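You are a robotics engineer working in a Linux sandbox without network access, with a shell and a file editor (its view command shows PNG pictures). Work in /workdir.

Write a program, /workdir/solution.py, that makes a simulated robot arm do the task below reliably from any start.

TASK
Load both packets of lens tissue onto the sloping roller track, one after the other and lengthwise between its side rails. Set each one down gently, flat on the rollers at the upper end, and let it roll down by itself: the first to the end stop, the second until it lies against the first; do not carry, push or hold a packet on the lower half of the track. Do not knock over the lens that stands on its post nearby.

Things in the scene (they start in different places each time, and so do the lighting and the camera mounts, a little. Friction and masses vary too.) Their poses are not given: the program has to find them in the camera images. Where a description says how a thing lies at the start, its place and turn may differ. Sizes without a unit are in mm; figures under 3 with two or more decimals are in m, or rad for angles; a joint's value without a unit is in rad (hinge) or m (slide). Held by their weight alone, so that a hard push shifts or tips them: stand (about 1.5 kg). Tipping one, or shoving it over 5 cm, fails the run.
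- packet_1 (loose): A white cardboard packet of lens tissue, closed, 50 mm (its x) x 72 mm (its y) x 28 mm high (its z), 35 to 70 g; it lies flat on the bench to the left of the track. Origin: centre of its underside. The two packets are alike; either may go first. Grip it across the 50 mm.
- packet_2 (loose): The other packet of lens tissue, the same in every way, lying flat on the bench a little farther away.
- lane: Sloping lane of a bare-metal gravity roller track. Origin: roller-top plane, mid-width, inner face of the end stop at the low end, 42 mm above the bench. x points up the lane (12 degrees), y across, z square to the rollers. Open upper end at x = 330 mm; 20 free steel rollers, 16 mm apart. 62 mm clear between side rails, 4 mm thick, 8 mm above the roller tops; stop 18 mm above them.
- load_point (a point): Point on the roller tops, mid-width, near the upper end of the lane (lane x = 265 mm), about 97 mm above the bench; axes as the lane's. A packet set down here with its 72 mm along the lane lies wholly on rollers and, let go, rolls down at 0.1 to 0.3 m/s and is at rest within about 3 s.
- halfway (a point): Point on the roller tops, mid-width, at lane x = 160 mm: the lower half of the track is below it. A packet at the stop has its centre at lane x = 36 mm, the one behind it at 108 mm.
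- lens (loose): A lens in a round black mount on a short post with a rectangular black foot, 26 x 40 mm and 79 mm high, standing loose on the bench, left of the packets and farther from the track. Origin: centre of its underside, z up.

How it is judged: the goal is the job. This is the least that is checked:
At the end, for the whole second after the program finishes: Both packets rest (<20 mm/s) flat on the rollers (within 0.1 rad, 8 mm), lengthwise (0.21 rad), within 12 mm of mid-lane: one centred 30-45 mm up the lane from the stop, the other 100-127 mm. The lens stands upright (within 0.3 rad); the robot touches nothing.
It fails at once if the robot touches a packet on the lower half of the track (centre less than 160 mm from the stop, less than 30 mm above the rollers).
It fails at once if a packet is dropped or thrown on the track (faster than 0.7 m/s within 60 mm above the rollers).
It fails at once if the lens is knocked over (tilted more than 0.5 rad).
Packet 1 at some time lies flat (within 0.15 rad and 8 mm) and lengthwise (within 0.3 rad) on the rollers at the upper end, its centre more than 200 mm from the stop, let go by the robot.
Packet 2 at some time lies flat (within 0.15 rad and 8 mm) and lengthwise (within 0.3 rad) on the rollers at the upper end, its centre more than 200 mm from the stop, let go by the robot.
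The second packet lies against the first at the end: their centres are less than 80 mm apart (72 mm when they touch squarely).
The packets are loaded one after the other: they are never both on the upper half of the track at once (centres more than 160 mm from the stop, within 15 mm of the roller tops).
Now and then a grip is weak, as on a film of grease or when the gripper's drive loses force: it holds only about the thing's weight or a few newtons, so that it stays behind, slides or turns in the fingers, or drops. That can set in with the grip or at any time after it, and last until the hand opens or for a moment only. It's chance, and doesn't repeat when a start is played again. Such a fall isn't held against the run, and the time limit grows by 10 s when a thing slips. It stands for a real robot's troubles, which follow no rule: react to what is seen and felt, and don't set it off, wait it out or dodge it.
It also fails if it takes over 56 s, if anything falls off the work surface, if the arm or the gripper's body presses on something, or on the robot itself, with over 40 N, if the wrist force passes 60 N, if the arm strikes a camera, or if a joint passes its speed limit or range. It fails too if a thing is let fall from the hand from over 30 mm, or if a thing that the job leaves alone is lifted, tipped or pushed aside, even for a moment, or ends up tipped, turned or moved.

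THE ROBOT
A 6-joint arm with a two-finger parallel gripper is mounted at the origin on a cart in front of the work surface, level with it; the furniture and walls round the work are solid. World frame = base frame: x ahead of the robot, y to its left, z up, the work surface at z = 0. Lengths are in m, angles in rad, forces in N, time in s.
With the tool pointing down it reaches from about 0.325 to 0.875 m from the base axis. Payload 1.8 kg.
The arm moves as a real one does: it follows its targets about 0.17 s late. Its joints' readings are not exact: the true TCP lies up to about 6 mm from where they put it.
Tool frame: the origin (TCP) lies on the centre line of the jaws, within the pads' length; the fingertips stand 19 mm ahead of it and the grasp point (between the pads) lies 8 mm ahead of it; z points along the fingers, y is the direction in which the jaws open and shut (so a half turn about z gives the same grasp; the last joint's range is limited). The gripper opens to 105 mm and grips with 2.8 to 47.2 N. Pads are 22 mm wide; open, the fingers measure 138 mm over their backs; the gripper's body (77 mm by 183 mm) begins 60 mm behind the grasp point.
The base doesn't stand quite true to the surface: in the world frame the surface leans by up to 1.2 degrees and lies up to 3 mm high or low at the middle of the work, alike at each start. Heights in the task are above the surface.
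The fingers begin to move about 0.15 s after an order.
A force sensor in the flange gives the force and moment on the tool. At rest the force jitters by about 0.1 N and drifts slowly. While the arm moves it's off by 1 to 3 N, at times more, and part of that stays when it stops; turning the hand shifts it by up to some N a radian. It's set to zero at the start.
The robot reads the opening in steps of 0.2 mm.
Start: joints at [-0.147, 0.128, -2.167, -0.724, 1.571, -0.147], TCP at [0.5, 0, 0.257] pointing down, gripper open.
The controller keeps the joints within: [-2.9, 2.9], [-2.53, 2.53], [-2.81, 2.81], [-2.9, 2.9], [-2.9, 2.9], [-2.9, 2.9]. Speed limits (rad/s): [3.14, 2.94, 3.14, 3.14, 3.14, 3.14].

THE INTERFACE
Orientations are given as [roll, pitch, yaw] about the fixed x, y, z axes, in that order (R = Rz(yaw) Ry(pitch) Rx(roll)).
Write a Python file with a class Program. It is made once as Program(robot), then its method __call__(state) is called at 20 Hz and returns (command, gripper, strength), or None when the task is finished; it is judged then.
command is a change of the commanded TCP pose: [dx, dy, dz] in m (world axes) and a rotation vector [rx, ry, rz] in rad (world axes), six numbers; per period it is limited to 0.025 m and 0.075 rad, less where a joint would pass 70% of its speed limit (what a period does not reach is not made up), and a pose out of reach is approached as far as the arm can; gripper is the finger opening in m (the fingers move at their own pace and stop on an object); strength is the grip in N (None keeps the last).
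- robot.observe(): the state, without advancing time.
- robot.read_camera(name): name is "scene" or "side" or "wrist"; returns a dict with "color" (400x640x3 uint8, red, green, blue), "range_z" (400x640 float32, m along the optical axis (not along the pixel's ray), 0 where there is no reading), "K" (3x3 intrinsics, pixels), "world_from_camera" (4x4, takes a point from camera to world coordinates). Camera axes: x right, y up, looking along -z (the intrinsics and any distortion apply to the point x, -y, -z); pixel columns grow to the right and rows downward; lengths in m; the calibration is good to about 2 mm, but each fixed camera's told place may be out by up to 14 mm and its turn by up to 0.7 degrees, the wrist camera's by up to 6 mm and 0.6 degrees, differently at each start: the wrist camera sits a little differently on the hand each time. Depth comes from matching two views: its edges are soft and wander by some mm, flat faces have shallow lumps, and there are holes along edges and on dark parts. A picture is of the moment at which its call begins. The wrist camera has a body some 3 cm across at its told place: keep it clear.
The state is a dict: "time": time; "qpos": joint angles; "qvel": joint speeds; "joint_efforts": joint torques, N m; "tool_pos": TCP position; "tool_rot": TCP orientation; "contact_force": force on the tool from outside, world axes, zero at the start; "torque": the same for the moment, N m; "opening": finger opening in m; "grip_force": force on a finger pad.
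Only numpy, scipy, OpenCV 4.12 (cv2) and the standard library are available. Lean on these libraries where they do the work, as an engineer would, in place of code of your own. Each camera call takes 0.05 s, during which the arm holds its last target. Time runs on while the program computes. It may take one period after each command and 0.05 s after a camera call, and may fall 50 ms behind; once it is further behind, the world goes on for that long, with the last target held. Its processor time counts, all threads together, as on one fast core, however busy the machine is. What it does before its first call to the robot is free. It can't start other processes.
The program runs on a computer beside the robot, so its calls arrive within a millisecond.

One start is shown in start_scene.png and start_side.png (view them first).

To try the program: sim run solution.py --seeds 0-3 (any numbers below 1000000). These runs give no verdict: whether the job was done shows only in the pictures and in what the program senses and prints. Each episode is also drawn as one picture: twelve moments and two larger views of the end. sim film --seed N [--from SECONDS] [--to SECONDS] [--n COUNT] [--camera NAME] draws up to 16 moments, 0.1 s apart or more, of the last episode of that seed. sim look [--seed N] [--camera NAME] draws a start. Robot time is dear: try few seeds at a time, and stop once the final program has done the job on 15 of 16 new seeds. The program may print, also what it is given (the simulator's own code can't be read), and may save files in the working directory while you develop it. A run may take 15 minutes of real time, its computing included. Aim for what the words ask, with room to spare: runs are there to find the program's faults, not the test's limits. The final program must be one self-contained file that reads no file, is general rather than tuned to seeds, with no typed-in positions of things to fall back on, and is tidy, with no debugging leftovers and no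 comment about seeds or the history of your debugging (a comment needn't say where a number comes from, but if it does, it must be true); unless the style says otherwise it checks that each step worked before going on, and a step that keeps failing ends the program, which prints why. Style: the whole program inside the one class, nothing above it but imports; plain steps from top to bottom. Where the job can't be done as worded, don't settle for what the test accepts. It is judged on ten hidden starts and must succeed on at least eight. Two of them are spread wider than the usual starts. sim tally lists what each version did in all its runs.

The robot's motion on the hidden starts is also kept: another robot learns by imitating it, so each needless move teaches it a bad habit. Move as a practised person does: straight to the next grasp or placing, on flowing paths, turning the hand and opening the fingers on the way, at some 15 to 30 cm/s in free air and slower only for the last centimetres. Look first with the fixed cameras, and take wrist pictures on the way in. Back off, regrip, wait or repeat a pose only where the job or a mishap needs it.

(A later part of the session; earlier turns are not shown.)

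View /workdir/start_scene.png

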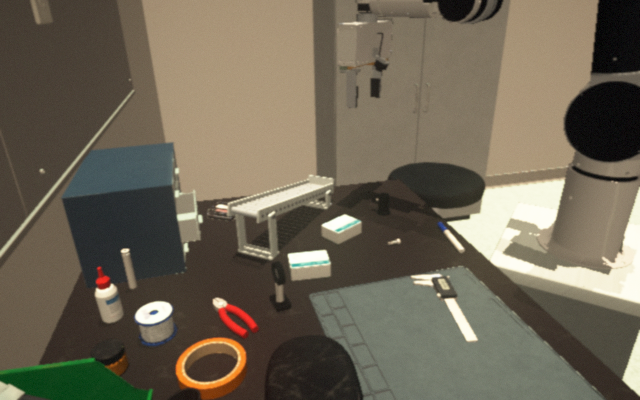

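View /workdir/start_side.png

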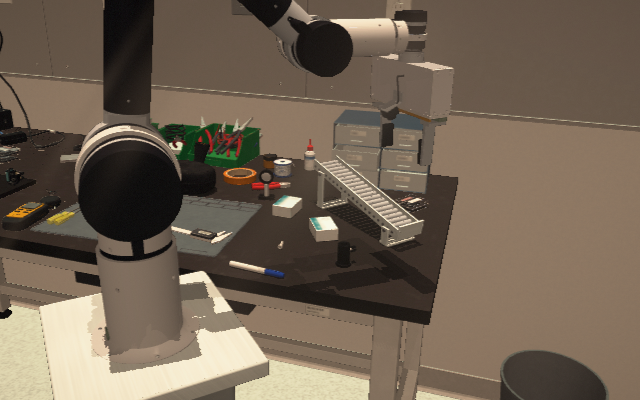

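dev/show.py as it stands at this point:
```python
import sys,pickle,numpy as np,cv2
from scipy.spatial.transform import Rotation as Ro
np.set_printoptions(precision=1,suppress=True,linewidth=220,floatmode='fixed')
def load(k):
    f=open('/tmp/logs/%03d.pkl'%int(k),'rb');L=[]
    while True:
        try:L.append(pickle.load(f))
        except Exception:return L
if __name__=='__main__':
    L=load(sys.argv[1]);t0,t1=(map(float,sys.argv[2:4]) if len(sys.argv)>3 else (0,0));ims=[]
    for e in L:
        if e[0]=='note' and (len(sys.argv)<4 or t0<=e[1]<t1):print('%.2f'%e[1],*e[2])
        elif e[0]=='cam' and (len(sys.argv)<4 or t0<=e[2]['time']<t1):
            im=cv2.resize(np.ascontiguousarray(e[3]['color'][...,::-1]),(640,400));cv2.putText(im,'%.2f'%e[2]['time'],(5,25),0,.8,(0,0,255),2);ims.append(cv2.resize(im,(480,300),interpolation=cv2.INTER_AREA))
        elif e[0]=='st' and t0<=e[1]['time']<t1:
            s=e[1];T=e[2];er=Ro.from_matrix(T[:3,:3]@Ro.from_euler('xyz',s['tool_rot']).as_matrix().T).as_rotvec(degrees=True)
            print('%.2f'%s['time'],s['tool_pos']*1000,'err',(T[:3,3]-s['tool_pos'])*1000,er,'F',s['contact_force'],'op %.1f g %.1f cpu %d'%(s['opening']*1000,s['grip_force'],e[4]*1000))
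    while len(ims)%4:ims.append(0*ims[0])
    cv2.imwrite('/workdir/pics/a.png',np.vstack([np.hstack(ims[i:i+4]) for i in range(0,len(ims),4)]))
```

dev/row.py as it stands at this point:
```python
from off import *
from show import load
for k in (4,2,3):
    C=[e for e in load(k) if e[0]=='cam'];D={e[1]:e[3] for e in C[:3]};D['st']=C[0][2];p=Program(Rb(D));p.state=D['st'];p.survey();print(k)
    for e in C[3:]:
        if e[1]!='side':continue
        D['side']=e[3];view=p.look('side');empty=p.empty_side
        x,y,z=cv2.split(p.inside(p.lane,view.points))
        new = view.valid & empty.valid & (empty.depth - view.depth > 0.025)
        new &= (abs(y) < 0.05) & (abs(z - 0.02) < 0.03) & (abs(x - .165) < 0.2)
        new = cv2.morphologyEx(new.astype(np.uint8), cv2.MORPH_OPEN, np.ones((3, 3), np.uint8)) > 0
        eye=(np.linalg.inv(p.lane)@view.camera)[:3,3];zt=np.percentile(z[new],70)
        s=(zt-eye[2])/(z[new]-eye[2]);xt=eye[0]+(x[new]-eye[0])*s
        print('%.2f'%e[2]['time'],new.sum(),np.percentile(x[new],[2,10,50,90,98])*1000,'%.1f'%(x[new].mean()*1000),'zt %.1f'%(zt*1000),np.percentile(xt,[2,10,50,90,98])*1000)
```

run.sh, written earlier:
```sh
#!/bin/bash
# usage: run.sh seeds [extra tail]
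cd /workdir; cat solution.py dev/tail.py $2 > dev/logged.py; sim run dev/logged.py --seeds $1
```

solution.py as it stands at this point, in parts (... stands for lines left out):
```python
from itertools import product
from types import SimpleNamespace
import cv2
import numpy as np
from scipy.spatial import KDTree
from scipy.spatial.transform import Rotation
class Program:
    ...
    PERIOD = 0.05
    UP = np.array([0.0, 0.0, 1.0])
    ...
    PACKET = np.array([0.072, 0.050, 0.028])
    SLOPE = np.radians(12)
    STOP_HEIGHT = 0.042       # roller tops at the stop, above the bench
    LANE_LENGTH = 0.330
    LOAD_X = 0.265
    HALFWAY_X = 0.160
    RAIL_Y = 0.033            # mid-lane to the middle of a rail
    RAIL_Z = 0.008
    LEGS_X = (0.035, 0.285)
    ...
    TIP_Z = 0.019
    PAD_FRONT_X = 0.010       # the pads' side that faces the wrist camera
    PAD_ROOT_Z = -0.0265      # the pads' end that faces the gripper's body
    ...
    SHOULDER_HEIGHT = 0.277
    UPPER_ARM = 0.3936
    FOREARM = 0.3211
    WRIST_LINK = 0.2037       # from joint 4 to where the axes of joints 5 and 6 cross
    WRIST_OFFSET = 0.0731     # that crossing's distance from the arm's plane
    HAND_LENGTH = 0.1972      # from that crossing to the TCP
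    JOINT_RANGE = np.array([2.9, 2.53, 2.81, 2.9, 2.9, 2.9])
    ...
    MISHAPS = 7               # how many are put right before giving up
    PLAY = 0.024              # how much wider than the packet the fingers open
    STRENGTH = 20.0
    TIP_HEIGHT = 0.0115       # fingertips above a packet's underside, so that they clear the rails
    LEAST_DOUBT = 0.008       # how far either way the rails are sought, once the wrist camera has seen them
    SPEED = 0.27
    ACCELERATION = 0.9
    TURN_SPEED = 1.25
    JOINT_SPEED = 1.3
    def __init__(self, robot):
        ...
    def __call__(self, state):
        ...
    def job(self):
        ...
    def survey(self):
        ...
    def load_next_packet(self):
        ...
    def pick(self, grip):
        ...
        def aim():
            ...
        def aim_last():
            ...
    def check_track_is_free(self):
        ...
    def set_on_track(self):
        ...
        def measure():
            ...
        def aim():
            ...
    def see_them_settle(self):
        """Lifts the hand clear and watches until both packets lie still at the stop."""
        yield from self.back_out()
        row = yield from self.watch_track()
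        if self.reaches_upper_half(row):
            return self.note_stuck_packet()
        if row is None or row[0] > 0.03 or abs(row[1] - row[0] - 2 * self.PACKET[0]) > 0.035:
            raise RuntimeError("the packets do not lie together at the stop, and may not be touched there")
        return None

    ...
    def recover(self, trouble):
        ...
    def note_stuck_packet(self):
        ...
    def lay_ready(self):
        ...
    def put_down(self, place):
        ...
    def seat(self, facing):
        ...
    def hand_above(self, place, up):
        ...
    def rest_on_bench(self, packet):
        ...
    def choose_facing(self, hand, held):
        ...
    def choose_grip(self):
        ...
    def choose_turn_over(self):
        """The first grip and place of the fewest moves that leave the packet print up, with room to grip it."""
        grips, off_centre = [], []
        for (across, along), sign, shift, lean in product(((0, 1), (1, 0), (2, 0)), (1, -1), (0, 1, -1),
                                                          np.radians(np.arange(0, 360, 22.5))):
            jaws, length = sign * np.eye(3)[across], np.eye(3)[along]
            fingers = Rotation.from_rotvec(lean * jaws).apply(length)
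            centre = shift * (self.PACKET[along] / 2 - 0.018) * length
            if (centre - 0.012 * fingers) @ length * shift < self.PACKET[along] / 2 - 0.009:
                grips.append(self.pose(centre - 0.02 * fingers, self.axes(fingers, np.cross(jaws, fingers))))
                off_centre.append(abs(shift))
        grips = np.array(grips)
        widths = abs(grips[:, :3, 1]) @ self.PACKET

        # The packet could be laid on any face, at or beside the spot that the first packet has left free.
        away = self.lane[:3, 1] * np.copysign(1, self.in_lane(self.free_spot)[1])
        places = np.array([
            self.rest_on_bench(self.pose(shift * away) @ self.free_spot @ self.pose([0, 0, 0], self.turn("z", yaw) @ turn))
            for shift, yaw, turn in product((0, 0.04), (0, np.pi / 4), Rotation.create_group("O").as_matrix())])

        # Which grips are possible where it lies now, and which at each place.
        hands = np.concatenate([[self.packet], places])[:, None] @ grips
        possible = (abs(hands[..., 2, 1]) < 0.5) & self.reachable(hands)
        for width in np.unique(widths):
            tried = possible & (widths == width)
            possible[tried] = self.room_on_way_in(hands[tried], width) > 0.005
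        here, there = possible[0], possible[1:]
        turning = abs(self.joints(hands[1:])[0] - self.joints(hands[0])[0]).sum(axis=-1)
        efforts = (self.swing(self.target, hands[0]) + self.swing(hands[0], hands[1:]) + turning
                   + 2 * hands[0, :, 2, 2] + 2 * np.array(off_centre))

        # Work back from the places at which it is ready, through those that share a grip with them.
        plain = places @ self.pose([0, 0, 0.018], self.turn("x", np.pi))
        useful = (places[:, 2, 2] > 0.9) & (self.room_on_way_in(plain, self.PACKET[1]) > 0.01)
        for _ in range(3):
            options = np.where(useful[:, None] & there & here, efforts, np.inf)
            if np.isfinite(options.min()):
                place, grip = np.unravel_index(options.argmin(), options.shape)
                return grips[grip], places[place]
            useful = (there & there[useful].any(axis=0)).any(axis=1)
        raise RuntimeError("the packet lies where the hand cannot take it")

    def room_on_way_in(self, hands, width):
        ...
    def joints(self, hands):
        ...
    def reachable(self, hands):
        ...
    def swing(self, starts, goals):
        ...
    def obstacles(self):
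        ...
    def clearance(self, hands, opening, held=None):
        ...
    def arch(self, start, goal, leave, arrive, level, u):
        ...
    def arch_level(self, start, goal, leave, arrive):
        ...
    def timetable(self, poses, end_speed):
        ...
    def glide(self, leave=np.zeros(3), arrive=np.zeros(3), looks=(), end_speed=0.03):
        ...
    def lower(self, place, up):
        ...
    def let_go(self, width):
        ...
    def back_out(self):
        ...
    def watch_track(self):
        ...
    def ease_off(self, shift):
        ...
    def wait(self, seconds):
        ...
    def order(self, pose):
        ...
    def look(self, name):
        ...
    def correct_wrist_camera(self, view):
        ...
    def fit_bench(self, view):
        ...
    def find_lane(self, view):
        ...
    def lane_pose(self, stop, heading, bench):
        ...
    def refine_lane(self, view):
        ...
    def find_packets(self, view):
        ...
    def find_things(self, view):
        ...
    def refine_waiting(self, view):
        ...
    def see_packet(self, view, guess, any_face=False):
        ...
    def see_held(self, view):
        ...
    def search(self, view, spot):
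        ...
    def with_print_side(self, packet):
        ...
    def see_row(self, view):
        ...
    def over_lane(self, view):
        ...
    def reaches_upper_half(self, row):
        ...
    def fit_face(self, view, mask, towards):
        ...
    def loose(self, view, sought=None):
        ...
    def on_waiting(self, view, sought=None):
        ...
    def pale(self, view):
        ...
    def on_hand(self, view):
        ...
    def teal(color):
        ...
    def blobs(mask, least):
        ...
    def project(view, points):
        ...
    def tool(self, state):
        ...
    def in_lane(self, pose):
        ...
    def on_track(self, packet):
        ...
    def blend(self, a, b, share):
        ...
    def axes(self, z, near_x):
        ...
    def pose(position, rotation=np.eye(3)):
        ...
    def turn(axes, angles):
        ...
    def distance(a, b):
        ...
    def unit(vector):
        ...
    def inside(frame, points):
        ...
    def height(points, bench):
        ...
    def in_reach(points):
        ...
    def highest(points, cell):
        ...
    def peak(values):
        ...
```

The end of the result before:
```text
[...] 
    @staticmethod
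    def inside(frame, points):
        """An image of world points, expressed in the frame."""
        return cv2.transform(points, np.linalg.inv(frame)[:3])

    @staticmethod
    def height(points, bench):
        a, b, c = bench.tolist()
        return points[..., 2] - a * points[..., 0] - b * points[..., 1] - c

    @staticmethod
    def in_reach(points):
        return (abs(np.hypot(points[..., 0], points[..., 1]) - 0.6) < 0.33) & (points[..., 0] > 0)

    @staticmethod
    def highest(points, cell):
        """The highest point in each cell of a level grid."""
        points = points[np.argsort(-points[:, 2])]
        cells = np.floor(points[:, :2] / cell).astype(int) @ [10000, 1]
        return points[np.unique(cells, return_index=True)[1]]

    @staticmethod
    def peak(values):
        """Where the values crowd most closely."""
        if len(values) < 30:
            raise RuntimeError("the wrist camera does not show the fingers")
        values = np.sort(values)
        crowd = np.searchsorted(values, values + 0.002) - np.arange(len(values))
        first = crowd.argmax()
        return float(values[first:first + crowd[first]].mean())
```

```bash
cd /workdir && python - <<'E'
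s=open('solution.py').read()
old='''        places = np.array([
            self.rest_on_bench(self.pose(shift * away) @ self.free_spot @ self.pose([0, 0, 0], self.turn("z", yaw) @ turn))
            for shift, yaw, turn in product((0, 0.04), (0, np.pi / 4), Rotation.create_group("O").as_matrix())])
'''
new='''        turns = [self.pose([0, 0, 0], self.turn("z", yaw) @ turn)
                 for yaw, turn in product((0, np.pi / 4), Rotation.create_group("O").as_matrix())]
        places = np.array([self.rest_on_bench(self.pose(shift * away) @ self.free_spot @ turn)
                           for shift, turn in product((0, 0.04), turns)])
'''
assert old in s
open('solution.py','w').write(s.replace(old,new))
E
awk 'length>120{print NR}' solution.py; cat dev/stage.py; cat dev/run.sh; sim tally
```

```text

Logged = Program
class Program(Logged):
    faked = False; skew = True; until = None
    def __call__(s, st):
        out = Logged.__call__(s, st)
        if out is None: return None
        if s.loaded == 1: s.skew = False
        if s.until is None and s.held is not None and s.loaded == 1 and s.mishaps >= 2 and s.target[2,3] > 0.04:
            s.until = st['time'] + 0.15; print('STAGED STAY', st['time'])
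        if s.until is not None and st['time'] < s.until: out = (out[0], 0.056, out[2])
        return out
    def seat(s, facing):
        p = Logged.seat(s, facing)
        return p @ s.pose([0, 0, .008], s.turn('z', -.6)) if s.skew else p
    def see_held(s, v):
        r = Logged.see_held(s, v)
        if not s.faked: s.faked = True; s.held[2, 3] -= 0.005; print('STAGED SLIDE')
        return r
    def with_print_side(s, p):
        r = Logged.with_print_side(s, p); print('found', round(s.state['time'],1), _d(np.linalg.inv(s.lane) @ r)); return r
#!/bin/bash
# usage: run.sh seeds [extra tail]
cd /workdir; cat solution.py dev/tail.py $2 > dev/logged.py; sim run dev/logged.py --seeds $1
version 1, dev/probe.py: 8 runs, on seeds 0-7; peak wrist force 0 N, highest fall 0 mm, largest shift of a thing to be left alone 0 mm
version 2, dev/logged.py: 1 runs, on seeds 2; peak wrist force 8 N, highest fall 0 mm, largest shift of a thing to be left alone 0 mm
version 3, dev/logged.py: 1 runs, on seeds 2; peak wrist force 60 N, highest fall 0 mm, largest shift of a thing to be left alone 0 mm
version 4, dev/logged.py: 4 runs, on seeds 3-6; peak wrist force 24 N, highest fall 0 mm, largest shift of a thing to be left alone 0 mm
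version 5, dev/logged.py: 4 runs, on seeds 7-10; peak wrist force 6 N, highest fall 0 mm, largest shift of a thing to be left alone 0 mm
version 6, dev/logged.py: 2 runs, on seeds 11-12; peak wrist force 61 N, highest fall 29 mm, largest shift of a thing to be left alone 0 mm
version 7, dev/logged.py: 2 runs, on seeds 11-12; peak wrist force 50 N, highest fall 28 mm, largest shift of a thing to be left alone 0 mm
version 8, dev/logged.py: 1 runs, on seeds 12; peak wrist force 17 N, highest fall 20 mm, largest shift of a thing to be left alone 0 mm
version 9, dev/logged.py: 2 runs, on seeds 13-14; peak wrist force 6 N, highest fall 27 mm, largest shift of a thing to be left alone 0 mm
version 10, dev/logged.py: 1 runs, on seeds 15; peak wrist force 12 N, highest fall 1 mm, largest shift of a thing to be left alone 0 mm
version 11, dev/logged.py: 8 runs, on seeds 20-27; peak wrist force 10 N, highest fall 0 mm, largest shift of a thing to be left alone 0 mm
The program as it stands hasn't run.
```

```bash
cd /workdir && cat > dev/stage.py <<'E'
Logged = Program
class Program(Logged):
    skew = True; until = None; weak = 0
    def __call__(s, st):
        if s.weak < 12 and s.opening == 0.0 and s.held is None:
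            s.weak += 1; st = dict(st); st['grip_force'] = min(st['grip_force'], 5.0)
        elif s.weak == 12 and s.opening == 0.0 and s.held is None:
            st = dict(st); st['grip_force'] = min(st['grip_force'], 5.0)
        elif s.weak == 12: s.weak = 13
        out = Logged.__call__(s, st)
        if out is None: return None
        if s.loaded == 1: s.skew = False
        if s.until is None and s.held is not None and s.loaded == 1 and s.mishaps >= 1 and s.target[2,3] > 0.035:
            s.until = st['time'] + 0.15; print('STAGED STAY', st['time'])
        if s.until is not None and st['time'] < s.until: out = (out[0], 0.056, out[2])
        return out
    def seat(s, facing):
        p = Logged.seat(s, facing)
        return p @ s.pose([0, 0, .008], s.turn('z', -1.1)) if s.skew and s.held is not None else p
    def with_print_side(s, p):
        r = Logged.with_print_side(s, p); print('found', round(s.state['time'],1), _d(np.linalg.inv(s.lane) @ r)); return r
E
dev/run.sh 16-16 dev/stage.py
```

```text
seed 16: ran (12.9 s, 0.1 s of it while the program computed)
  peaks (forces smoothed over 0.04 s; joint_speed as a share of its limit): {'wrist_N': 8.56, 'joint_speed': 0.41}
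  printed:
    log 26
    The grip feels weak: gripping again.
    Both packets lie at the stop.
seed 16 drawn, picture: /workdir/pics/film_35_16.png
1 run
```

View /workdir/pics/film_35_16.png

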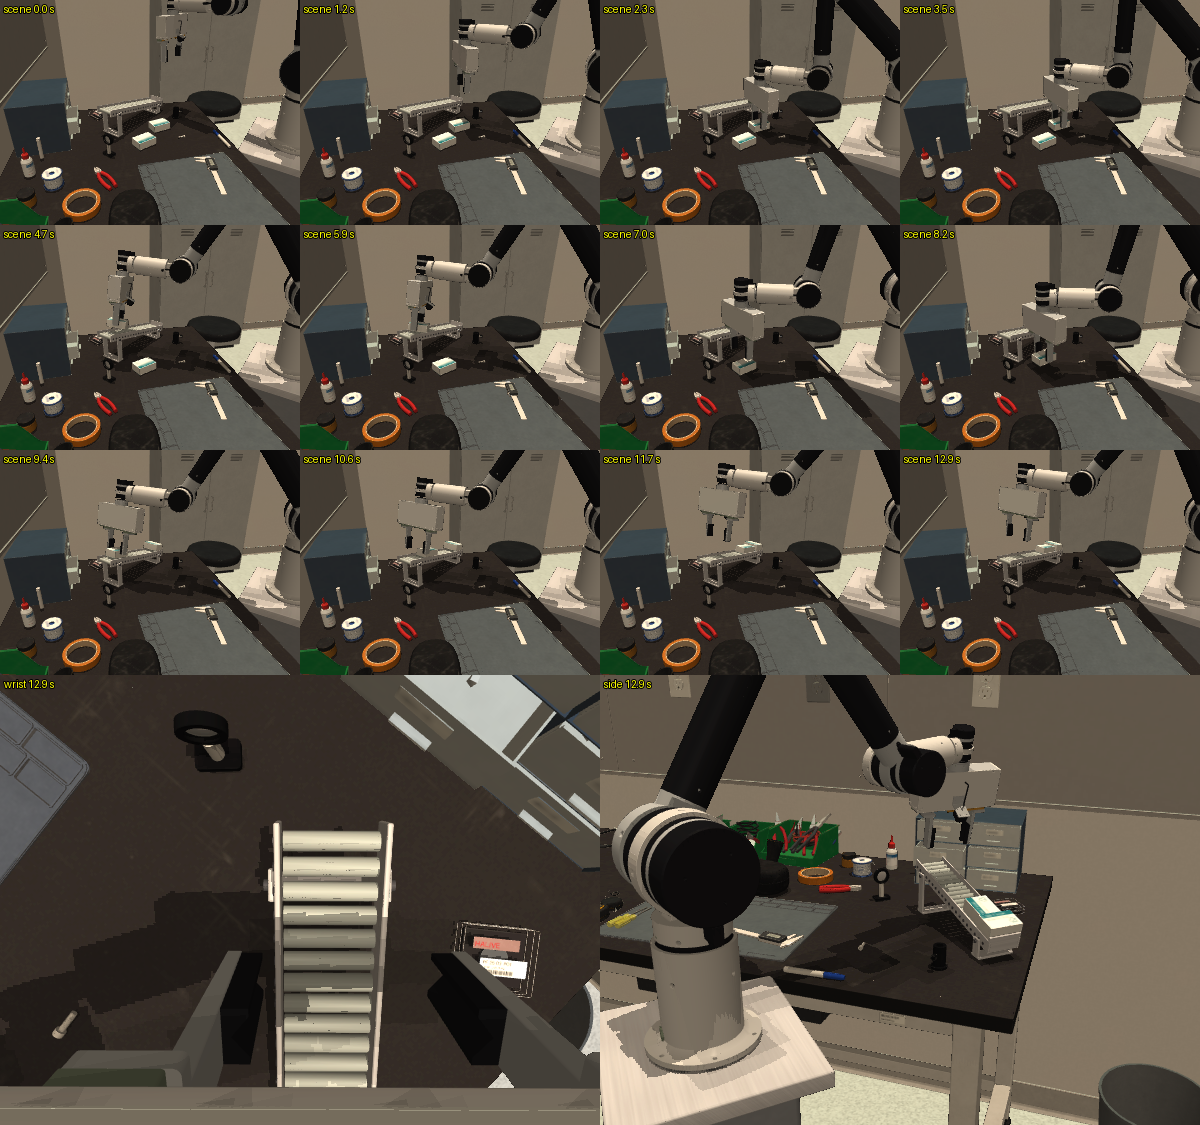

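```bash
cd /workdir && cat dev/tail.py; cat dev/off5.py; cat dev/replay.py; ls /tmp/logs
```

```text

import pickle, os, glob, time
Base = Program
class Rec:
    def __init__(s, r, f): s.r, s.f = r, f
    def observe(s):
        s.st = s.r.observe(); return s.st
    def read_camera(s, n):
        d = s.r.read_camera(n)
        pickle.dump(('cam', n, s.st, d if s.f.tell() < 40e6 else {'color': d['color'][::3, ::3].copy()}), s.f); return d
def _d(T): return np.round(np.r_[T[:3,3]*1000, Rotation.from_matrix(T[:3,:3]).as_euler('xyz',degrees=True)],1).tolist()
class Program(Base):
    def __init__(s, robot):
        os.makedirs('/tmp/logs', exist_ok=True)
        k = 0
        while True:
            try: s.f = open('/tmp/logs/%03d.pkl' % k, 'xb'); break
            except FileExistsError: k += 1
        print('log', k)
        Base.__init__(s, Rec(robot, s.f))
    def note(s, *a):
        pickle.dump(('note', s.state['time'], a), s.f)
    def __call__(s, st):
        t = time.process_time(); out = Base.__call__(s, st)
        pickle.dump(('st', st, s.target.copy(), s.opening, time.process_time()-t), s.f); s.f.flush()
        return out
    def see_packet(s, v, *a, **k):
        r = Base.see_packet(s, v, *a, **k); s.note('packet', None if r is None else _d(r)); return r
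    def see_held(s, v):
        r = Base.see_held(s, v); s.note('held', None if r is None else _d(r)); return r
    def refine_lane(s, v, *a):
        r = Base.refine_lane(s, v, *a); s.note('lane', _d(s.lane @ s.pose([.265,0,0])), getattr(s,'dbg',None)); return r
    def choose_grip(s, *a, **k):
        r = Base.choose_grip(s, *a, **k); s.note('GRIP', None if r is None else _d(r)); return r
from off import *
from show import load
import glob
from scipy.spatial.transform import Rotation as Ro
Ds=[pickle.load(open(f'dev/start_{k}.pkl','rb')) for k in range(8)]
for k in [6,7,8,9,10,11,15,16,17]+list(range(18,len(glob.glob('/tmp/logs/*')))):
    C=[e for e in load(k) if e[0]=='cam'];D={e[1]:e[3] for e in C[:3]};D['st']=C[0][2];Ds.append(D)
for D in Ds:
    p=Program(Rb(D));p.state=D['st'];t=time.process_time();p.survey();o='%.2f lane %s %.3f '%(time.process_time()-t,d(p.lane)[[0,1,3]],p.lane_doubt)
    for n in ('scene','side'):
        v=p.look(n);v.bench=p.fit_bench(v);G=p.find_packets(v);o+=n+str(len(G))
        for w in p.waiting:
            g=min(G,key=lambda g:p.distance(g,w));o+=' (%3.0f %3.0f°)'%(p.distance(g,w)*1000,(d(g)[3]-d(w)[3]+90)%180-90)
        o+=' '
    print(o)
from off import *
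from show import load
import importlib.util
from scipy.spatial.transform import Rotation as Ro
def T(v): 
    M=np.eye(4);M[:3,3]=np.array(v[:3])/1000;M[:3,:3]=Ro.from_euler('xyz',v[3:],degrees=True).as_matrix();return M
for k in range(18,26):
    L=load(k);C=[e for e in L if e[0]=='cam'];D={e[1]:e[3] for e in C[:3]};D['st']=C[0][2];p=Program(Rb(D));p.state=D['st'];p.survey();p.waiting=[]
    o='%d lane x:'%k;eh=ep=0;miss=0;last=None
    for e in L[8:]:
        if e[0]=='st':p.target=e[2]
        if e[0]=='cam' and e[1]=='wrist' and 'K' in e[3]:D['wrist']=e[3];D['st']=e[2];v=p.look('wrist')
        if e[0]=='note' and e[1]>0 and e[2][1]:
            if e[2][0]=='held':
                p.held=T(e[2][1]);r=p.see_held(v);eh=max(eh,p.distance(r,p.held));p.refine_lane(v);o+=' %.1f'%(p.seat(0)[0,3]*1000)
            if e[2][0]=='packet':
                r=p.see_packet(v,T(e[2][1]))
                if r is None: miss+=1
                else: ep=max(ep,p.distance(r,T(e[2][1])))
    print(o,'| held diff %.1f packet diff %.1f missed %d'%(eh*1000,ep*1000,miss))
000.pkl
001.pkl
002.pkl
003.pkl
004.pkl
005.pkl
006.pkl
007.pkl
008.pkl
009.pkl
010.pkl
011.pkl
012.pkl
013.pkl
014.pkl
015.pkl
016.pkl
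017.pkl
018.pkl
019.pkl
020.pkl
021.pkl
022.pkl
023.pkl
024.pkl
025.pkl
026.pkl
```

```bash
cd /workdir/dev && cat off.py && cat > row.py <<'E'
from off import *
from show import load
import glob,sys
ims=[]
for k in [6,7,8,9,10,11,15,16,17]+list(range(18,len(glob.glob('/tmp/logs/*')))):
    L=load(k);C=[e for e in L if e[0]=='cam'];D={e[1]:e[3] for e in C[:3]};D['st']=C[0][2];p=Program(Rb(D));p.state=D['st'];p.survey()
    S=[e for e in C if e[1]=='side' and 'K' in e[3]]
    o='%d'%k
    for e in (S[1],S[-1]):
        D['side']=e[3];D['st']=e[2];v=p.look('side');r=p.see_row(v)
        if r is None: o+=' None';continue
        new = p.over_lane(v) & (p.empty_side.depth - v.depth > 0.025)
        new = cv2.morphologyEx(new.astype(np.uint8), cv2.MORPH_OPEN, np.ones((3, 3), np.uint8)) > 0
        middle = (p.lane @ [p.HALFWAY_X, 0, 0, 1])[:2]
        too_high = (p.empty_side.bench - p.bench) @ [*middle, 1]
        P=p.inside(p.pose(too_high*p.UP)@p.lane,v.points)[new]
        o+=' | t %.1f row %.0f %.0f len %.0f'%(e[2]['time'],r[0]*1e3,r[1]*1e3,(r[1]-r[0])*1e3)+' z '+str(np.round(np.percentile(P[:,2],[50,75,90,97])*1e3))+' n %d'%len(P)
    print(o)
E
python row.py
```

```text
import sys,pickle,time,numpy as np,cv2
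sys.path.insert(0,'/workdir')
from solution import Program
np.set_printoptions(precision=1,suppress=True,linewidth=200)
class Rb:
    def __init__(s,D): s.D=D
    def observe(s): return s.D['st']
    def read_camera(s,n): return s.D[n]
def d(T): return np.r_[T[:3,3]*1000,np.degrees(np.arctan2(T[1,0],T[0,0])),np.degrees(np.arccos(T[2,2]))]
if __name__=='__main__':
  ims=[]
  for k in range(8):
    D=pickle.load(open(f'dev/start_{k}.pkl','rb'));p=Program(Rb(D));p.state=D['st']
    t=time.process_time();p.survey();print(k,'time',time.process_time()-t,p.camera_shift*1000,'lane',d(p.lane))
    w=p.look('wrist');t=time.process_time();p.refine_lane(w,0.008);print('  ',round(time.process_time()-t,3),[round(float(a),4) for a in p.dbg[1:]]);ims.append(cv2.resize(p.dbg[0],None,fx=1,fy=4))
    x,y,z=cv2.split(p.inside(p.lane,w.points));m=w.valid&(abs(y)<0.025)&(z>0.012)&(z<0.025)&(abs(x)<0.03);print('   stop x',np.median(x[m])*1000,np.percentile(z[m],80)*1000)
    for v in p.fixed: print('   coarse',[d(a) for a in p.find_packets(v)],d(v.lane))
    for g in p.find_packets(p.fixed[0]):
        t=time.process_time();s=p.see_packet(w,g);print('   fine',None if s is None else (d(s),p.height(s[:3,3],p.bench).round(4)),np.array(p.dbg[:2])*1000,round(time.process_time()-t,3))
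  cv2.imwrite('pics/a.png',np.hstack([np.pad(i,4) for i in ims])[:,::1])
6 | t 7.0 row 4 84 len 80 z [23.0 25.0 26.0 27.0] n 431 | t 11.0 row 0 146 len 145 z [23.0 25.0 26.0 28.0] n 657
7 | t 7.1 row -20 52 len 72 z [28.0 31.0 32.0 33.0] n 409 | t 11.2 row -27 126 len 154 z [28.0 32.0 33.0 34.0] n 782
8 | t 6.7 row 6 82 len 76 z [23.0 26.0 27.0 29.0] n 473 | t 10.5 row 4 150 len 146 z [24.0 27.0 29.0 30.0] n 959
9 | t 7.1 row 4 79 len 75 z [24.0 27.0 28.0 29.0] n 534 | t 11.5 row 2 146 len 144 z [25.0 26.0 28.0 29.0] n 981
10 None None
11 None None
15 | t 6.9 row 0 71 len 70 z [27.0 30.0 31.0 32.0] n 473 | t 10.6 row -4 144 len 148 z [27.0 30.0 32.0 33.0] n 847
16 | t 7.1 row -9 66 len 75 z [24.0 26.0 28.0 29.0] n 493 | t 11.2 row -15 131 len 146 z [26.0 28.0 29.0 31.0] n 815
17 None | t 11.6 row -9 64 len 73 z [25.0 27.0 28.0 29.0] n 556
18 | t 7.1 row -8 71 len 78 z [22.0 24.0 25.0 26.0] n 461 | t 10.9 row -8 135 len 143 z [24.0 26.0 28.0 31.0] n 883
19 | t 7.2 row -5 73 len 78 z [25.0 28.0 29.0 31.0] n 417 | t 11.2 row -6 139 len 144 z [26.0 28.0 30.0 31.0] n 794
20 | t 6.9 row -8 73 len 80 z [26.0 30.0 32.0 33.0] n 509 | t 10.6 row -11 142 len 153 z [26.0 28.0 30.0 31.0] n 924
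21 | t 6.9 row -10 59 len 69 z [28.0 30.0 31.0 32.0] n 387 | t 11.0 row -12 139 len 151 z [26.0 29.0 31.0 33.0] n 772
22 | t 6.9 row -18 72 len 90 z [27.0 29.0 32.0 34.0] n 541 | t 10.7 row -19 126 len 144 z [27.0 30.0 33.0 34.0] n 852
23 | t 6.7 row 1 72 len 71 z [25.0 29.0 30.0 32.0] n 405 | t 10.4 row -0 147 len 148 z [25.0 28.0 30.0 31.0] n 796
24 | t 7.0 row -9 69 len 78 z [24.0 26.0 28.0 29.0] n 442 | t 10.8 row -13 141 len 154 z [23.0 26.0 28.0 29.0] n 775
25 | t 7.1 row -1 85 len 86 z [23.0 25.0 26.0 27.0] n 444 | t 11.1 row 0 139 len 139 z [24.0 26.0 29.0 31.0] n 741
26 | t 7.7 row -8 50 len 58 z [31.0 33.0 35.0 36.0] n 472 | t 11.6 row -13 110 len 122 z [28.0 33.0 35.0 36.0] n 781
```

```bash
cd /workdir && python - <<'E'
s=open('solution.py').read()
old='''abs(row[1] - row[0] - 2 * self.PACKET[0]) > 0.035:
            raise RuntimeError("the packets do not lie together at the stop, and may not be touched there")'''
new='''not -0.014 < row[1] - row[0] - 2 * self.PACKET[0] < 0.025:
            raise RuntimeError("the packets do not lie end to end at the stop, and may not be touched there")'''
assert old in s
open('solution.py','w').write(s.replace(old,new))
E
cat > dev/stage.py <<'E'
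Logged = Program
class Program(Logged):
    until = None; lies = 2; short = True
    def __call__(s, st):
        out = Logged.__call__(s, st)
        if out is None: return None
        if s.until is None and s.held is not None and s.loaded == 1 and s.mishaps >= 1 and s.target[2,3] > s.taken_from[2,3] + 0.02:
            s.until = st['time'] + 0.15; print('STAGED STAY', st['time'])
        if s.until is not None and st['time'] < s.until: out = (out[0], 0.056, out[2])
        return out
    def reaches_upper_half(s, row):
        if s.lies: s.lies -= 1; return True
        return Logged.reaches_upper_half(s, row)
    def lower(s, place, up):
        if s.short:
            s.short = False
            for _ in range(6): yield s.order(s.pose(0.0005 * up) @ s.target)
        else: yield from Logged.lower(s, place, up)
E
dev/run.sh 17-17 dev/stage.py
```

```text
seed 17: ran (20.31 s, 0.11 s of it while the program computed)
  peaks (forces smoothed over 0.04 s; joint_speed as a share of its limit): {'wrist_N': 6.8, 'joint_speed': 0.46}
  printed:
    log 27
    The packet does not lie flat on the rollers yet.
    Looking again, because a packet has not rolled down.
    The packet has rolled down the track.
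    STAGED STAY 10.7583
    Looking again, because the packet slides in the fingers.
    Both packets lie at the stop.
seed 17 drawn, picture: /workdir/pics/film_36_17.png
1 run
```

View /workdir/pics/film_36_17.png

```bash
cd /workdir && python dev/show.py 27 9.5 14.5 | cut -c1-200 | head -130
```

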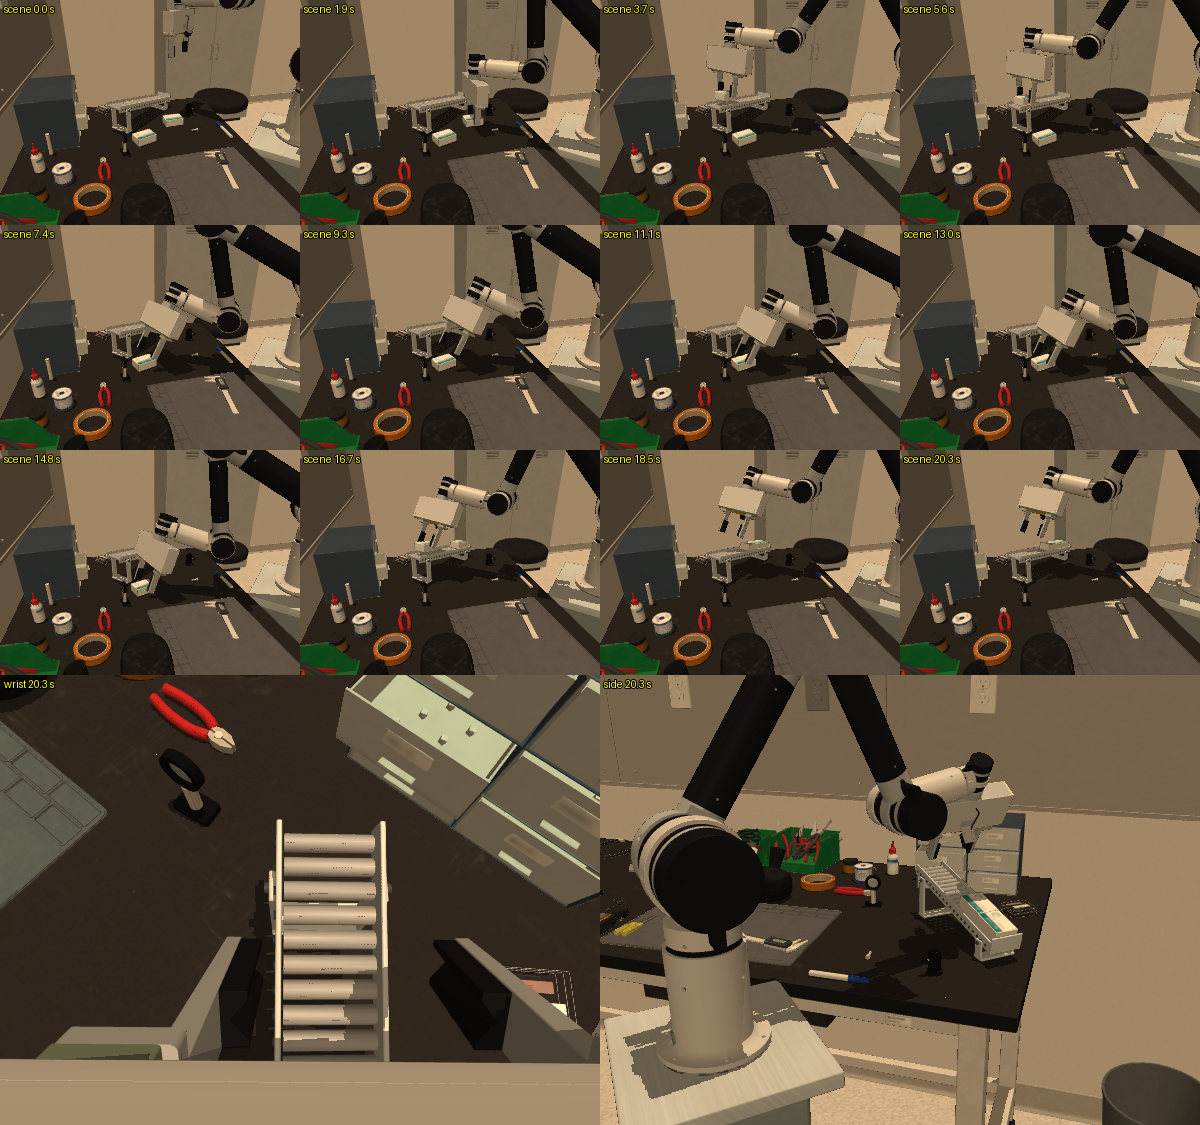

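```text
9.51 [443.5 292.0  85.7] err [-0.6 -2.0 -0.6] [-0.1  0.3 -0.1] F [-2.0 -0.9  0.1] op 74.0 g 0.0 cpu 0
9.56 [443.3 291.3  85.4] err [-0.4 -1.3 -0.3] [-0.1  0.2 -0.1] F [-1.7 -1.3  0.0] op 74.0 g 0.0 cpu 0
9.61 [443.2 290.9  85.1] err [-0.3 -0.8 -0.0] [-0.1  0.1 -0.1] F [-1.6 -1.1 -0.5] op 74.0 g 0.0 cpu 0
9.66 GRIP [-6.5, 0.0, 20.3, 180.0, -30.0, 0.0]
9.66 [443.1 290.6  84.9] err [ 0.1  0.0 -0.8] [-0.1  0.0 -0.0] F [-1.7 -1.1 -0.2] op 74.0 g 0.0 cpu 27
9.76 [443.0 290.2  84.8] err [ 1.0  1.9 -3.6] [-0.1 -0.0 -0.0] F [-1.6 -1.1 -0.5] op 74.0 g 0.0 cpu 0
9.81 [443.2 290.1  85.0] err [ 2.2  4.4 -8.6] [-0.1 -0.1 -0.0] F [-1.6 -1.1  0.1] op 74.0 g 0.0 cpu 0
9.86 [443.2 290.2  85.0] err [  4.1   8.0 -15.4] [-0.0 -0.1 -0.0] F [-1.6 -1.1 -0.4] op 74.0 g 0.0 cpu 0
9.91 [443.2 290.2  84.8] err [  6.1  12.3 -23.3] [-0.0 -0.1 -0.0] F [-2.1 -1.5  0.6] op 74.0 g 0.0 cpu 0
9.96 [444.6 290.6  83.1] err [  6.3  15.5 -28.4] [-0.1 -0.1  0.1] F [-2.2 -1.8  1.2] op 74.0 g 0.0 cpu 0
10.01 [447.4 292.1  79.4] err [  5.4  18.2 -32.5] [-0.2 -0.1  0.3] F [-2.4 -1.8  2.0] op 74.0 g 0.0 cpu 0
10.06 packet [459.8, 323.5, 13.4, -0.7, -0.4, 66.1]
10.06 [449.8 294.7  73.6] err [  5.0  19.4 -33.6] [-0.3 -0.1  0.2] F [-1.8 -0.9  0.6] op 74.0 g 0.0 cpu 12
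10.16 packet [459.6, 323.5, 13.4, -0.7, -0.4, 65.7]
10.16 [452.4 300.7  58.3] err [  3.4  15.2 -21.7] [-0.2 -0.4  0.0] F [-1.7 -0.4 -0.6] op 74.0 g 0.0 cpu 15
10.26 [454.0 305.6  46.8] err [  2.3  11.3 -12.0] [-0.1 -0.6 -0.1] F [-1.2 -1.2 -0.5] op 74.0 g 0.0 cpu 0
10.31 [455.0 307.9  43.4] err [ 1.6  9.6 -9.8] [-0.1 -0.5 -0.1] F [-1.8 -1.1 -0.2] op 74.0 g 0.0 cpu 0
10.36 [456.0 310.3  41.0] err [ 0.6  7.2 -7.4] [-0.1 -0.3 -0.1] F [-2.0 -2.0  0.6] op 74.0 g 0.0 cpu 0
10.41 [456.7 312.5  38.9] err [-0.1  5.1 -5.3] [-0.1 -0.2 -0.0] F [-2.1 -1.5  0.3] op 74.0 g 0.0 cpu 0
10.46 [457.0 314.2  37.1] err [-0.4  3.3 -3.5] [-0.1 -0.1  0.0] F [-1.8 -1.5 -0.7] op 74.0 g 0.0 cpu 0
10.51 [457.0 315.4  35.8] err [-0.4  2.1 -2.2] [-0.1 -0.1  0.0] F [-1.5 -1.4 -0.2] op 74.0 g 0.0 cpu 0
10.56 [457.0 316.2  35.1] err [-0.4  1.4 -1.5] [-0.1 -0.1  0.0] F [-1.4 -1.4 -0.3] op 69.9 g 0.0 cpu 0
10.61 [457.0 316.7  34.9] err [-0.4  0.9 -1.3] [-0.1 -0.0  0.0] F [-1.4 -1.7  0.2] op 62.1 g 0.0 cpu 0
10.66 [457.1 317.0  35.0] err [-0.5  0.5 -1.4] [-0.1  0.0  0.0] F [-1.7 -1.7  0.1] op 53.3 g 0.0 cpu 0
10.71 [457.3 317.2  35.1] err [-0.7  0.4 -1.6] [-0.1  0.1  0.0] F [-1.7 -1.6 -0.3] op 49.8 g 20.0 cpu 0
10.76 [457.3 317.3  35.2] err [-0.7  0.2 -0.4] [-0.1  0.1  0.0] F [-1.4 -1.5 -0.2] op 49.8 g 20.0 cpu 20
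10.86 [457.3 317.4  35.1] err [-0.7  0.1  3.0] [-0.1  0.1  0.0] F [-1.5 -1.9  0.6] op 49.8 g 20.0 cpu 0
10.91 [457.3 317.4  35.1] err [-0.7  0.1  8.6] [-0.1  0.1  0.0] F [-1.3 -1.5  0.4] op 49.8 g 20.0 cpu 0
10.96 [457.3 317.5  35.1] err [-0.7  0.1 16.5] [-0.1  0.1  0.0] F [-1.4 -1.9  0.5] op 49.8 g 20.0 cpu 0
11.01 [457.5 317.6  35.6] err [-0.9 -0.0 26.5] [-0.1  0.1  0.0] F [-2.0 -1.1 -1.0] op 53.1 g 0.0 cpu 0
11.06 [458.1 317.8  38.2] err [-1.0 -0.5 35.9] [-0.1  0.3  0.1] F [-0.8 -0.5 -0.4] op 55.1 g 0.0 cpu 0
11.11 [457.8 317.7  42.3] err [ 1.3 -1.6 51.9] [0.2 0.0 0.6] F [-1.4 -1.1 -1.4] op 51.5 g 0.0 cpu 0
11.16 held [-11.0, 0.0, 28.2, -179.2, -30.4, 0.0]
11.16 lane [574.9, 275.5, 97.2, -0.5, -12.1, 87.1] None
11.16 [457.7 317.6  49.2] err [ 1.4 -1.6 46.2] [ 0.2 -0.1  0.6] F [-1.3 -1.2 -1.6] op 49.0 g 20.0 cpu 16
11.26 [458.8 318.1  71.1] err [ 0.3 -2.1 27.4] [ 0.2 -0.0  0.4] F [-2.0 -0.9 -1.0] op 49.0 g 20.0 cpu 0
11.31 [460.4 319.2  84.2] err [-1.4 -3.1 16.5] [-0.0  0.5  0.2] F [-0.6 -1.1  0.1] op 49.0 g 20.0 cpu 0
11.36 [461.6 319.9  93.6] err [-2.8 -3.5  6.3] [-0.3  0.9 -0.1] F [-1.2 -1.6  0.9] op 49.0 g 20.0 cpu 0
11.41 [461.8 320.1  98.6] err [-3.2 -3.2 -2.0] [-0.4  1.0 -0.3] F [-1.1 -2.0  0.3] op 49.0 g 20.0 cpu 0
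11.46 [461.0 320.1 100.7] err [-2.7 -2.6 -9.6] [-0.4  0.8 -0.5] F [-1.2 -1.5  0.2] op 49.0 g 20.0 cpu 0
11.51 [460.2 319.8 100.9] err [ -2.4  -1.6 -17.7] [-0.4  0.6 -0.6] F [-1.6 -0.9  0.2] op 49.0 g 20.0 cpu 0
11.56 [459.9 319.7 100.4] err [ -2.4  -0.8 -25.5] [-0.4  0.5 -0.7] F [-1.4 -1.1  1.3] op 49.0 g 20.0 cpu 0
11.61 [459.0 319.4  97.5] err [ -1.7  -0.1 -29.2] [-0.4  0.3 -0.7] F [-1.7 -1.6  0.1] op 49.0 g 20.0 cpu 0
11.66 [457.6 318.8  92.7] err [ -0.3   0.5 -29.6] [-0.4  0.0 -0.5] F [-2.8 -2.6  0.9] op 49.0 g 20.0 cpu 0
11.71 [456.9 318.0  85.8] err [  0.4   1.3 -27.0] [-0.2 -0.1 -0.3] F [-2.0 -1.9  0.5] op 49.0 g 20.0 cpu 0
11.76 [456.4 317.5  77.8] err [  0.9   1.8 -22.4] [-0.1 -0.3 -0.2] F [-1.7 -0.5 -0.2] op 49.0 g 20.0 cpu 0
11.81 [455.9 317.1  70.0] err [  1.4   2.2 -17.3] [-0.0 -0.6 -0.1] F [-0.9 -1.5 -0.2] op 49.0 g 20.0 cpu 0
11.86 [455.5 316.8  63.3] err [  1.8   2.5 -12.8] [ 0.1 -0.7  0.0] F [-1.4 -1.1  0.0] op 49.0 g 20.0 cpu 0
11.91 [455.3 316.6  58.2] err [ 2.0  2.7 -9.4] [ 0.1 -0.8  0.1] F [-1.4 -1.1 -0.8] op 49.0 g 20.0 cpu 0
11.96 [455.7 316.7  54.8] err [ 1.6  2.6 -7.4] [ 0.1 -0.7  0.1] F [-1.7 -0.5 -0.2] op 49.0 g 20.0 cpu 0
12.01 [456.4 316.8  52.6] err [ 0.8  2.4 -6.3] [ 0.0 -0.5  0.1] F [-1.8 -1.4 -0.1] op 49.0 g 20.0 cpu 0
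12.06 [457.1 317.0  51.0] err [ 0.1  2.3 -5.5] [-0.0 -0.3  0.2] F [-1.4 -1.5  0.3] op 49.0 g 20.0 cpu 0
12.11 [457.7 317.2  49.7] err [-0.4  2.1 -4.4] [-0.0 -0.2  0.2] F [-1.5 -1.7  0.0] op 49.0 g 20.0 cpu 0
12.16 [458.1 317.4  48.7] err [-0.8  1.8 -4.4] [-0.1 -0.1  0.2] F [-1.3 -1.1  0.0] op 49.0 g 20.0 cpu 0
12.21 [458.1 317.9  47.8] err [-0.8  1.4 -4.4] [-0.1 -0.1  0.1] F [-1.4 -2.0 -0.3] op 49.0 g 20.0 cpu 0
12.26 [458.0 318.3  47.1] err [-0.7  0.9 -4.4] [-0.1 -0.0  0.1] F [-1.7 -0.7 -0.1] op 49.0 g 20.0 cpu 0
12.31 [458.0 318.7  46.5] err [-0.7  0.6 -4.4] [-0.1  0.0  0.0] F [-1.1 -1.1 -0.0] op 49.0 g 20.0 cpu 0
12.36 [458.0 318.9  45.9] err [-0.7  0.3 -4.3] [-0.1  0.1  0.0] F [-1.7 -1.5 -0.3] op 49.0 g 20.0 cpu 0
12.41 [457.9 319.1  45.1] err [-0.7  0.2 -4.0] [-0.1  0.1  0.0] F [-1.7 -1.4  0.0] op 49.0 g 20.0 cpu 0
12.46 [457.9 319.2  44.3] err [-0.6  0.1 -3.5] [-0.1  0.1  0.0] F [-1.6 -1.2 -0.3] op 49.0 g 20.0 cpu 0
12.51 [457.8 319.2  43.5] err [-0.6  0.1 -3.0] [-0.1  0.1 -0.0] F [-1.6 -1.2 -0.2] op 49.0 g 20.0 cpu 0
12.56 [458.0 319.3  43.4] err [-0.7 -0.1 -2.0] [-0.2  0.2 -0.0] F [-2.9 -1.2  3.8] op 49.0 g 20.0 cpu 0
12.61 [458.2 319.4  43.3] err [-0.9 -0.2 -1.9] [-0.2  0.3 -0.0] F [-3.4 -1.8  6.1] op 49.0 g 20.0 cpu 0
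12.66 [458.3 319.5  43.3] err [-1.0 -0.2 -1.8] [-0.2  0.3 -0.0] F [-3.5 -1.8  7.3] op 49.0 g 20.0 cpu 0
12.71 [458.3 319.5  43.3] err [-1.0 -0.2 -1.9] [-0.2  0.3 -0.0] F [-3.1 -2.3  6.8] op 49.0 g 20.0 cpu 0
12.76 [458.2 319.5  43.2] err [-1.0 -0.2 -1.8] [-0.2  0.3 -0.0] F [-3.5 -2.0  6.8] op 49.0 g 20.0 cpu 0
12.81 [458.2 319.5  43.1] err [-1.3 -0.9 -0.4] [-0.2  0.3 -0.0] F [-1.3 -1.1  0.9] op 53.3 g 0.0 cpu 0
12.86 [458.2 319.4  43.1] err [-1.9 -2.2  2.2] [-0.2  0.3 -0.0] F [-1.2 -1.1 -0.1] op 60.9 g 0.0 cpu 0
12.91 [458.2 319.4  43.1] err [-3.2 -4.8  7.1] [-0.2  0.3 -0.0] F [-1.3 -1.2  0.3] op 68.3 g 0.0 cpu 0
12.96 [458.2 319.5  43.1] err [-4.9 -8.4 13.8] [-0.2  0.3 -0.0] F [-1.4 -1.4  0.3] op 71.4 g 0.0 cpu 0
13.01 [457.8 319.3  43.3] err [ -6.7 -12.8  22.2] [-0.2  0.2 -0.0] F [-0.8 -1.1 -0.3] op 73.2 g 0.0 cpu 0
13.06 [455.9 318.6  44.7] err [ -6.6 -16.0  28.2] [-0.1  0.1 -0.1] F [-0.6 -1.1 -0.7] op 73.8 g 0.0 cpu 0
13.11 [453.1 316.8  48.2] err [ -5.4 -17.4  30.7] [ 0.1 -0.0 -0.3] F [-1.4 -0.8 -0.9] op 74.0 g 0.0 cpu 0
13.16 [451.0 314.0  54.3] err [ -4.5 -17.1  29.4] [ 0.1 -0.1 -0.3] F [-1.4 -1.1 -0.2] op 74.0 g 0.0 cpu 0
13.21 [449.8 310.8  62.1] err [ -4.2 -16.0  25.5] [ 0.1  0.1 -0.3] F [-1.8 -1.3  0.2] op 74.0 g 0.0 cpu 0
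13.26 [448.9 307.6  70.0] err [ -4.1 -14.4  20.6] [-0.0  0.2 -0.3] F [-1.1 -1.4  0.6] op 74.0 g 0.0 cpu 0
13.31 [448.1 304.7  77.1] err [ -3.9 -12.8  15.9] [-0.1  0.4 -0.3] F [-1.9 -1.4  0.7] op 74.0 g 0.0 cpu 0
13.36 [447.2 302.1  82.9] err [ -3.1 -10.3  10.2] [-0.1  0.5 -0.3] F [-1.6 -1.4 -0.3] op 74.0 g 0.0 cpu 0
13.41 [446.3 299.8  87.3] err [-2.1 -8.0  5.9] [-0.1  0.5 -0.3] F [-2.2 -1.4 -0.1] op 74.0 g 0.0 cpu 4
13.51 [445.1 296.0  92.5] err [-0.9 -4.1  0.6] [-0.1  0.4 -0.2] F [-1.4 -1.1  0.7] op 74.0 g 0.0 cpu 0
13.56 [444.9 294.7  93.6] err [-0.8 -2.8 -0.4] [-0.1  0.3 -0.2] F [-1.4 -1.2  0.5] op 74.0 g 0.0 cpu 0
13.61 [444.7 293.8  93.7] err [-0.6 -1.9 -0.6] [-0.1  0.2 -0.1] F [-1.6 -1.6 -0.0] op 74.0 g 0.0 cpu 0
13.66 [444.6 293.1  93.4] err [-0.4 -1.2 -0.3] [-0.1  0.1 -0.1] F [-1.5 -1.0 -0.1] op 74.0 g 0.0 cpu 0
13.71 [444.4 292.6  93.1] err [-0.3 -0.8  0.0] [-0.1  0.1 -0.1] F [-1.5 -1.1  0.1] op 74.0 g 0.0 cpu 0
13.76 packet [462.4, 325.2, 13.3, -0.7, -0.4, 64.9]
13.76 GRIP [-4.4, 0.7, 20.9, 177.0, -20.0, 0.0]
13.76 [444.3 292.3  93.0] err [ 0.1  0.3 -0.5] [-0.7  0.1 -0.2] F [-1.7 -1.3 -0.5] op 74.0 g 0.0 cpu 81
14.06 [444.7 291.8  93.9] err [ 0.6  3.2 -3.7] [-2.5  0.5 -0.5] F [-1.6 -1.1 -0.0] op 74.0 g 0.0 cpu 0
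14.11 [444.6 291.8  93.8] err [ 2.1  7.1 -7.4] [-5.3  0.9 -1.1] F [-1.8 -0.8  0.0] op 74.0 g 0.0 cpu 0
14.16 [444.9 290.4  92.1] err [  3.8  13.6 -11.4] [-8.0  1.3 -1.6] F [-1.0 -1.5  0.5] op 74.0 g 0.0 cpu 0
14.21 [444.6 288.5  88.5] err [  5.9  19.8 -13.6] [-8.4  1.0 -1.4] F [-2.2 -2.0 -0.1] op 75.6 g 0.0 cpu 0
14.26 [445.2 289.0  84.5] err [  6.6  21.5 -14.8] [-6.6  0.4 -0.8] F [-2.5 -1.9  0.3] op 76.2 g 0.0 cpu 0
14.31 [446.8 292.0  81.3] err [  7.3  21.8 -22.2] [-4.6  0.1 -0.3] F [-1.8 -1.1 -0.7] op 76.4 g 0.0 cpu 0
14.36 packet [462.0, 324.9, 13.3, -0.7, -0.4, 65.0]
14.36 [448.8 296.7  79.5] err [  7.6  20.4 -31.7] [-3.0  0.0 -0.1] F [-1.5 -0.7  0.8] op 76.6 g 0.0 cpu 11
14.46 packet [461.9, 325.0, 13.3, -0.6, -0.4, 65.0]
14.46 [453.8 305.3  75.4] err [  3.8  13.5 -33.3] [-1.4  0.5  0.1] F [-1.1 -0.3  0.3] op 76.6 g 0.0 cpu 15
```

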